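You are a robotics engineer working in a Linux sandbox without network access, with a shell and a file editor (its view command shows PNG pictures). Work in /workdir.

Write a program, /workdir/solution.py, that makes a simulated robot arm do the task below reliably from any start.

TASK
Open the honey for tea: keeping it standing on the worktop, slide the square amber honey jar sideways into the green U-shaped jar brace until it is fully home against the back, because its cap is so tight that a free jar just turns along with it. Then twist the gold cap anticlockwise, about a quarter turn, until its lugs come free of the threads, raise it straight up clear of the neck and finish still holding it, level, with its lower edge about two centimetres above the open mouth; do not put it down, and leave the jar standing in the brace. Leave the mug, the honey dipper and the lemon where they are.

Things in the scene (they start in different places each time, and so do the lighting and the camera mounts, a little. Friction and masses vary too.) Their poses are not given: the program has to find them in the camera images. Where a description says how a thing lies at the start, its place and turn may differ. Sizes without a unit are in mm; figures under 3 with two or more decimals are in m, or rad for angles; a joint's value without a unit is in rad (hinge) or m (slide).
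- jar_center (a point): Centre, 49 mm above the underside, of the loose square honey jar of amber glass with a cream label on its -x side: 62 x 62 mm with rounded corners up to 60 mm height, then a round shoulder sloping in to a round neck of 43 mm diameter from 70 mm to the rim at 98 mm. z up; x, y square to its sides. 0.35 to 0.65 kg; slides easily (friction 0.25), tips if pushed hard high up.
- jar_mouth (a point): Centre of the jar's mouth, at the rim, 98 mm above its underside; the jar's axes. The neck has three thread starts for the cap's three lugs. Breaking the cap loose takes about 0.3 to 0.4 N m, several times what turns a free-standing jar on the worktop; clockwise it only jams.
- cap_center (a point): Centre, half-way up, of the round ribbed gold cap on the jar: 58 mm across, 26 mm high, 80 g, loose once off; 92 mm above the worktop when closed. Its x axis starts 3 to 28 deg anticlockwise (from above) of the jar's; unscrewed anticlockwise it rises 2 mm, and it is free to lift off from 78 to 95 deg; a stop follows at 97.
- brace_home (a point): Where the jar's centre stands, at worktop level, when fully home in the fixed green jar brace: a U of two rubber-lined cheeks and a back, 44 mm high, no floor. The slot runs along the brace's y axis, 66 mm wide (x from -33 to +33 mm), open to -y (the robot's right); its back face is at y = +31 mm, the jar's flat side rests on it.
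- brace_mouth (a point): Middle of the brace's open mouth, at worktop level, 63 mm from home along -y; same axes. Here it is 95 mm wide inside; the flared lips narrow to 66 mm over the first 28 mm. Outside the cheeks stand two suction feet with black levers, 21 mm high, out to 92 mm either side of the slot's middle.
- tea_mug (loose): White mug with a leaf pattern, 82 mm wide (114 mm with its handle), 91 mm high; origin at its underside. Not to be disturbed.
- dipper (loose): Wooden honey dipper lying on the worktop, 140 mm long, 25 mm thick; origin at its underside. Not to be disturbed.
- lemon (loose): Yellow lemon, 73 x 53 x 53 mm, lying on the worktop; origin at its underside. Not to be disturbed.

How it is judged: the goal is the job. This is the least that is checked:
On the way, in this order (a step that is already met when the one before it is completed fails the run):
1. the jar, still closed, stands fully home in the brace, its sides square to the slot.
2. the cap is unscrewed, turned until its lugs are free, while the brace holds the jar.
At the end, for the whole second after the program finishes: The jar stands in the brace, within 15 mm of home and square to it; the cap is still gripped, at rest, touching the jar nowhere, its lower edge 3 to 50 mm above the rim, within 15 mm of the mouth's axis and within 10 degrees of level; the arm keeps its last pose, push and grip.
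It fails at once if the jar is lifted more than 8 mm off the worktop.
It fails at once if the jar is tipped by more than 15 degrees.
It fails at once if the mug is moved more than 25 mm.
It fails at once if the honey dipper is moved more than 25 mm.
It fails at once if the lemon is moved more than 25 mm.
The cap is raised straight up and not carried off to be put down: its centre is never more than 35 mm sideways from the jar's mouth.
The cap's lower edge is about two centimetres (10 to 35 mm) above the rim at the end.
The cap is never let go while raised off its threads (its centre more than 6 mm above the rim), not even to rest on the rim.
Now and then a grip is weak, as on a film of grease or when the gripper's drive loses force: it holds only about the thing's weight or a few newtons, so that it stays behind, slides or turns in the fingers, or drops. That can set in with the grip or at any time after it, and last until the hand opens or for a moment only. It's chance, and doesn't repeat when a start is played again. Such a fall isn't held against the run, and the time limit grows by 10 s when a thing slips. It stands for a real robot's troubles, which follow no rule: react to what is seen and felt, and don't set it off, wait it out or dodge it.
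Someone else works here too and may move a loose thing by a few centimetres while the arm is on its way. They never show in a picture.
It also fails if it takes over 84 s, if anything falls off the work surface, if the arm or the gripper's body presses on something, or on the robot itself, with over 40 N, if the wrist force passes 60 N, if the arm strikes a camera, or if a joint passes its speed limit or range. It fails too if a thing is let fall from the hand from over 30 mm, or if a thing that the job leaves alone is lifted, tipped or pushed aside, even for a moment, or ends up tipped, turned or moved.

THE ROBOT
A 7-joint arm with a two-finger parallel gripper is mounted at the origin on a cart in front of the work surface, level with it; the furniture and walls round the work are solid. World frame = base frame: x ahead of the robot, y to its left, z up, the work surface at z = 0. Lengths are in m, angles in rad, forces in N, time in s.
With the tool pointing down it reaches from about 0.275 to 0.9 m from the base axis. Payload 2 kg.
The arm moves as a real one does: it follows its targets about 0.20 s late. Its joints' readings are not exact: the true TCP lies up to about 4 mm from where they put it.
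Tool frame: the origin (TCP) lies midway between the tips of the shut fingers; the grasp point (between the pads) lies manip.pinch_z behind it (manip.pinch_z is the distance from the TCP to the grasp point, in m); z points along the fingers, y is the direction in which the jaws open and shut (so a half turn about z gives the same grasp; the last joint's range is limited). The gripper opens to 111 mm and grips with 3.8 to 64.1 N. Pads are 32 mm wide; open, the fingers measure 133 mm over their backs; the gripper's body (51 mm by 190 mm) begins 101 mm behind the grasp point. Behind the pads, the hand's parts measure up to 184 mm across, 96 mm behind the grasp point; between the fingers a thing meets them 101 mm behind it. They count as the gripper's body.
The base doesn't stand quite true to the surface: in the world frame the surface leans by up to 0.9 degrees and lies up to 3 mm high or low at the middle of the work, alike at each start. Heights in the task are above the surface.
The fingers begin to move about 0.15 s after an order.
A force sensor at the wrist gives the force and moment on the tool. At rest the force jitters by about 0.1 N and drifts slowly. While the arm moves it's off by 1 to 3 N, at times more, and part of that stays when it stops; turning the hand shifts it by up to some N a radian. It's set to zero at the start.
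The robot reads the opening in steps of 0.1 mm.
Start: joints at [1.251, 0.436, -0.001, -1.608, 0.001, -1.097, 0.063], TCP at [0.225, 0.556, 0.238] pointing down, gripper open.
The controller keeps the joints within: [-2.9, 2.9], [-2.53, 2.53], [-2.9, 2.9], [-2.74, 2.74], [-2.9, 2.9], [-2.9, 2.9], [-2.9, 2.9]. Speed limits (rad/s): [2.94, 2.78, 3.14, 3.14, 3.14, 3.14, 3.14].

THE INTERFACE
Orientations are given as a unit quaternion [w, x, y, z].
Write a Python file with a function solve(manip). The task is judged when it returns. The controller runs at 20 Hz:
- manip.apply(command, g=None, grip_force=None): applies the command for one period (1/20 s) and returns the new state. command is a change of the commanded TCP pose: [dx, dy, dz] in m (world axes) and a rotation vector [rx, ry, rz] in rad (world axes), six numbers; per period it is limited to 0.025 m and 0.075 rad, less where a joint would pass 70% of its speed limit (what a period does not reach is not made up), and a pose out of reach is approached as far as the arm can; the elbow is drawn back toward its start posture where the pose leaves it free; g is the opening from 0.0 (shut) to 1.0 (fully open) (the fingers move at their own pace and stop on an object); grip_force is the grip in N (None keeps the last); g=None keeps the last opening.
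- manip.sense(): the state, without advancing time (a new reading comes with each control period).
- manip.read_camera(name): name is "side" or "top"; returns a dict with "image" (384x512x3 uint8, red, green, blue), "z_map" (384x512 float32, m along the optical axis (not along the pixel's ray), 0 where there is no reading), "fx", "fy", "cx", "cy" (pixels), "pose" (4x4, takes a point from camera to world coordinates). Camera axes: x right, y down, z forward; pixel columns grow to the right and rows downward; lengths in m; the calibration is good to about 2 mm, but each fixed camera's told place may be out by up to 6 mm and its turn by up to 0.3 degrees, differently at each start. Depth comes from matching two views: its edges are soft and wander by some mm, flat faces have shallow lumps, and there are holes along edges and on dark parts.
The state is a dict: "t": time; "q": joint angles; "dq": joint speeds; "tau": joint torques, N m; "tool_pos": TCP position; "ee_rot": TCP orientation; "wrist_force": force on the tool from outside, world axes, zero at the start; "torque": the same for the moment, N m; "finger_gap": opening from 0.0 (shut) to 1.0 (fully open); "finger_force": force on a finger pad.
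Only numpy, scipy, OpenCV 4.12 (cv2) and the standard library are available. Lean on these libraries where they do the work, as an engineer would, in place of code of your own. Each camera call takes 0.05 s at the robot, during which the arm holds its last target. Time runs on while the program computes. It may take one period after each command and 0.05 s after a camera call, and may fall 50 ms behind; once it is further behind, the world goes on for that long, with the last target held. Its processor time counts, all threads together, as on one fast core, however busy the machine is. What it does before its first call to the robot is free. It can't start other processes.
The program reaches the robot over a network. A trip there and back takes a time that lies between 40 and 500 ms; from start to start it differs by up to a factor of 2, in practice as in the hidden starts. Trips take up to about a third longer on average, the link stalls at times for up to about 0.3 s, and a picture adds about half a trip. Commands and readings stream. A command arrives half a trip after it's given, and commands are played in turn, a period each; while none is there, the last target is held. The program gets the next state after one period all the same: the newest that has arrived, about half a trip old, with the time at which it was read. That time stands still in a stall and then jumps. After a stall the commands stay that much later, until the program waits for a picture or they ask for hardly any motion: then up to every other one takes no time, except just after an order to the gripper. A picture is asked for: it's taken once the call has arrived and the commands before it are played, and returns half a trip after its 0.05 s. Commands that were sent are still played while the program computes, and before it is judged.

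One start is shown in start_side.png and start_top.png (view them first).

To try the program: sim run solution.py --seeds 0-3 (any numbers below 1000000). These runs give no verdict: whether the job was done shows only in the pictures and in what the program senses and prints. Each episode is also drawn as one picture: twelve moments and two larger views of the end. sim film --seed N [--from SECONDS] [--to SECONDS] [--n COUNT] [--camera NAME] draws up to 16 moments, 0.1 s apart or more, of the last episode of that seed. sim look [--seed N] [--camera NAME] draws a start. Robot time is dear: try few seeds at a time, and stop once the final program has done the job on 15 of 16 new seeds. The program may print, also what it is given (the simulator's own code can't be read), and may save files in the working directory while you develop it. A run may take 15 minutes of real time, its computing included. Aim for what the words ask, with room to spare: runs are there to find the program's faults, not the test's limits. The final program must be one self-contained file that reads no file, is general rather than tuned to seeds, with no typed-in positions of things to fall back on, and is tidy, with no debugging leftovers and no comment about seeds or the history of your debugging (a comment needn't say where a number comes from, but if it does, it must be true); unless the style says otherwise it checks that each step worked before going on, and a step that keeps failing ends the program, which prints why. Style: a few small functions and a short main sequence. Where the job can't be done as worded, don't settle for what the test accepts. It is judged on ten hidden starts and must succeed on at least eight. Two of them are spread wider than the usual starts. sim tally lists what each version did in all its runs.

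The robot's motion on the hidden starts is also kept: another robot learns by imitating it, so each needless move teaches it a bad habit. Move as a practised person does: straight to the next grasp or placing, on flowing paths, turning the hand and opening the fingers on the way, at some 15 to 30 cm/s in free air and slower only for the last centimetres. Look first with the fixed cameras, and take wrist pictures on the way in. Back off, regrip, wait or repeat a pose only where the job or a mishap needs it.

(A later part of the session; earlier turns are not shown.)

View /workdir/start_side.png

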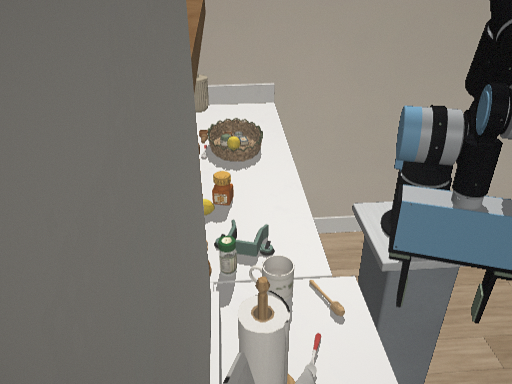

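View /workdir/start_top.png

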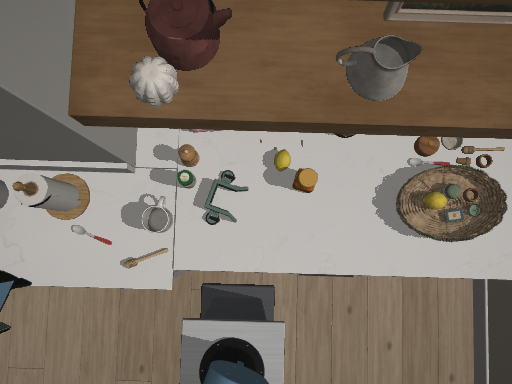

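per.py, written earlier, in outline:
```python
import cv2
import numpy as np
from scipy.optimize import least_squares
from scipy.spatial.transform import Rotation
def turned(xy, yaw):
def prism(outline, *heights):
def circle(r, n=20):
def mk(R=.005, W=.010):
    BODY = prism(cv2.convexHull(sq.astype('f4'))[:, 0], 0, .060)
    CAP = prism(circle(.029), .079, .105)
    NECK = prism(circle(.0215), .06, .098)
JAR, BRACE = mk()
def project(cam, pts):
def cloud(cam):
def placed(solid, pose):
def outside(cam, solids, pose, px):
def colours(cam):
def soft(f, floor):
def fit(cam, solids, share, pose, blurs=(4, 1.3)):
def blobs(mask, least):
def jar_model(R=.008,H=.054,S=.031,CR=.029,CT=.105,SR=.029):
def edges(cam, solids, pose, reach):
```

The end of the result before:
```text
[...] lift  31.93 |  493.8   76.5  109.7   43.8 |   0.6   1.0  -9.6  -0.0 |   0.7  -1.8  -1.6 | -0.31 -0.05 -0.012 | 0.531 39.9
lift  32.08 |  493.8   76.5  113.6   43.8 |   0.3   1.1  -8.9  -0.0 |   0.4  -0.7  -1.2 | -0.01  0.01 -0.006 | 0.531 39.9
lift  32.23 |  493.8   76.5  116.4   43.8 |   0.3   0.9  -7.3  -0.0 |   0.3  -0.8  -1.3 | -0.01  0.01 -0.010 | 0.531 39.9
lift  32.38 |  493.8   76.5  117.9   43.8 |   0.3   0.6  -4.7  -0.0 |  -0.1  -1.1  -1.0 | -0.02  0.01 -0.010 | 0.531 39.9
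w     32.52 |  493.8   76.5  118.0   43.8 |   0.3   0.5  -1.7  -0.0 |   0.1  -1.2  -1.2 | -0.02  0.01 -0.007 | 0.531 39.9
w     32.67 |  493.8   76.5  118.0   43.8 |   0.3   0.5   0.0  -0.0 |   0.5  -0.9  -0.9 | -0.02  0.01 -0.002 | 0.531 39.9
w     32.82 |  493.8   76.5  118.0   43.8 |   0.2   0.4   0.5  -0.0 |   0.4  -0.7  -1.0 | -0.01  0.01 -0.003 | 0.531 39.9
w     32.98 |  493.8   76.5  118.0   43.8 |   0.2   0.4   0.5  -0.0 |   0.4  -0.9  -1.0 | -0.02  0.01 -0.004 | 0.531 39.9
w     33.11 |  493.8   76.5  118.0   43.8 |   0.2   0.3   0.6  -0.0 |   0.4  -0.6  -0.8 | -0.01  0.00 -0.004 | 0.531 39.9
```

View /workdir/pics/film_11_3.png

```bash
cd /workdir; cat > pp.py <<'E'
from per import *
import pickle,glob,os
log,pics,b,j=pickle.load(open(max(glob.glob('L/ex*'),key=os.path.getmtime),'rb'))
A=[];B=[]
for n,c,s in pics[3:]:
    uv=project(c,s['tool_pos'][None])[0].astype(int)
    if n=='side':
        im=cv2.resize(c['image'][uv[1]-70:uv[1]+45,uv[0]-32:uv[0]+32],None,fx=5,fy=5,interpolation=cv2.INTER_NEAREST);cv2.circle(im,(162,352),3,(255,0,255),-1);A.append(im)
    else: B.append(cv2.resize(c['image'][uv[1]-80:uv[1]+80,uv[0]-80:uv[0]+80],None,fx=2,fy=2))
cv2.imwrite('t.png',np.vstack([np.hstack(A),np.hstack(B)])[...,::-1])
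E
python pp.py
```

View /workdir/t.png

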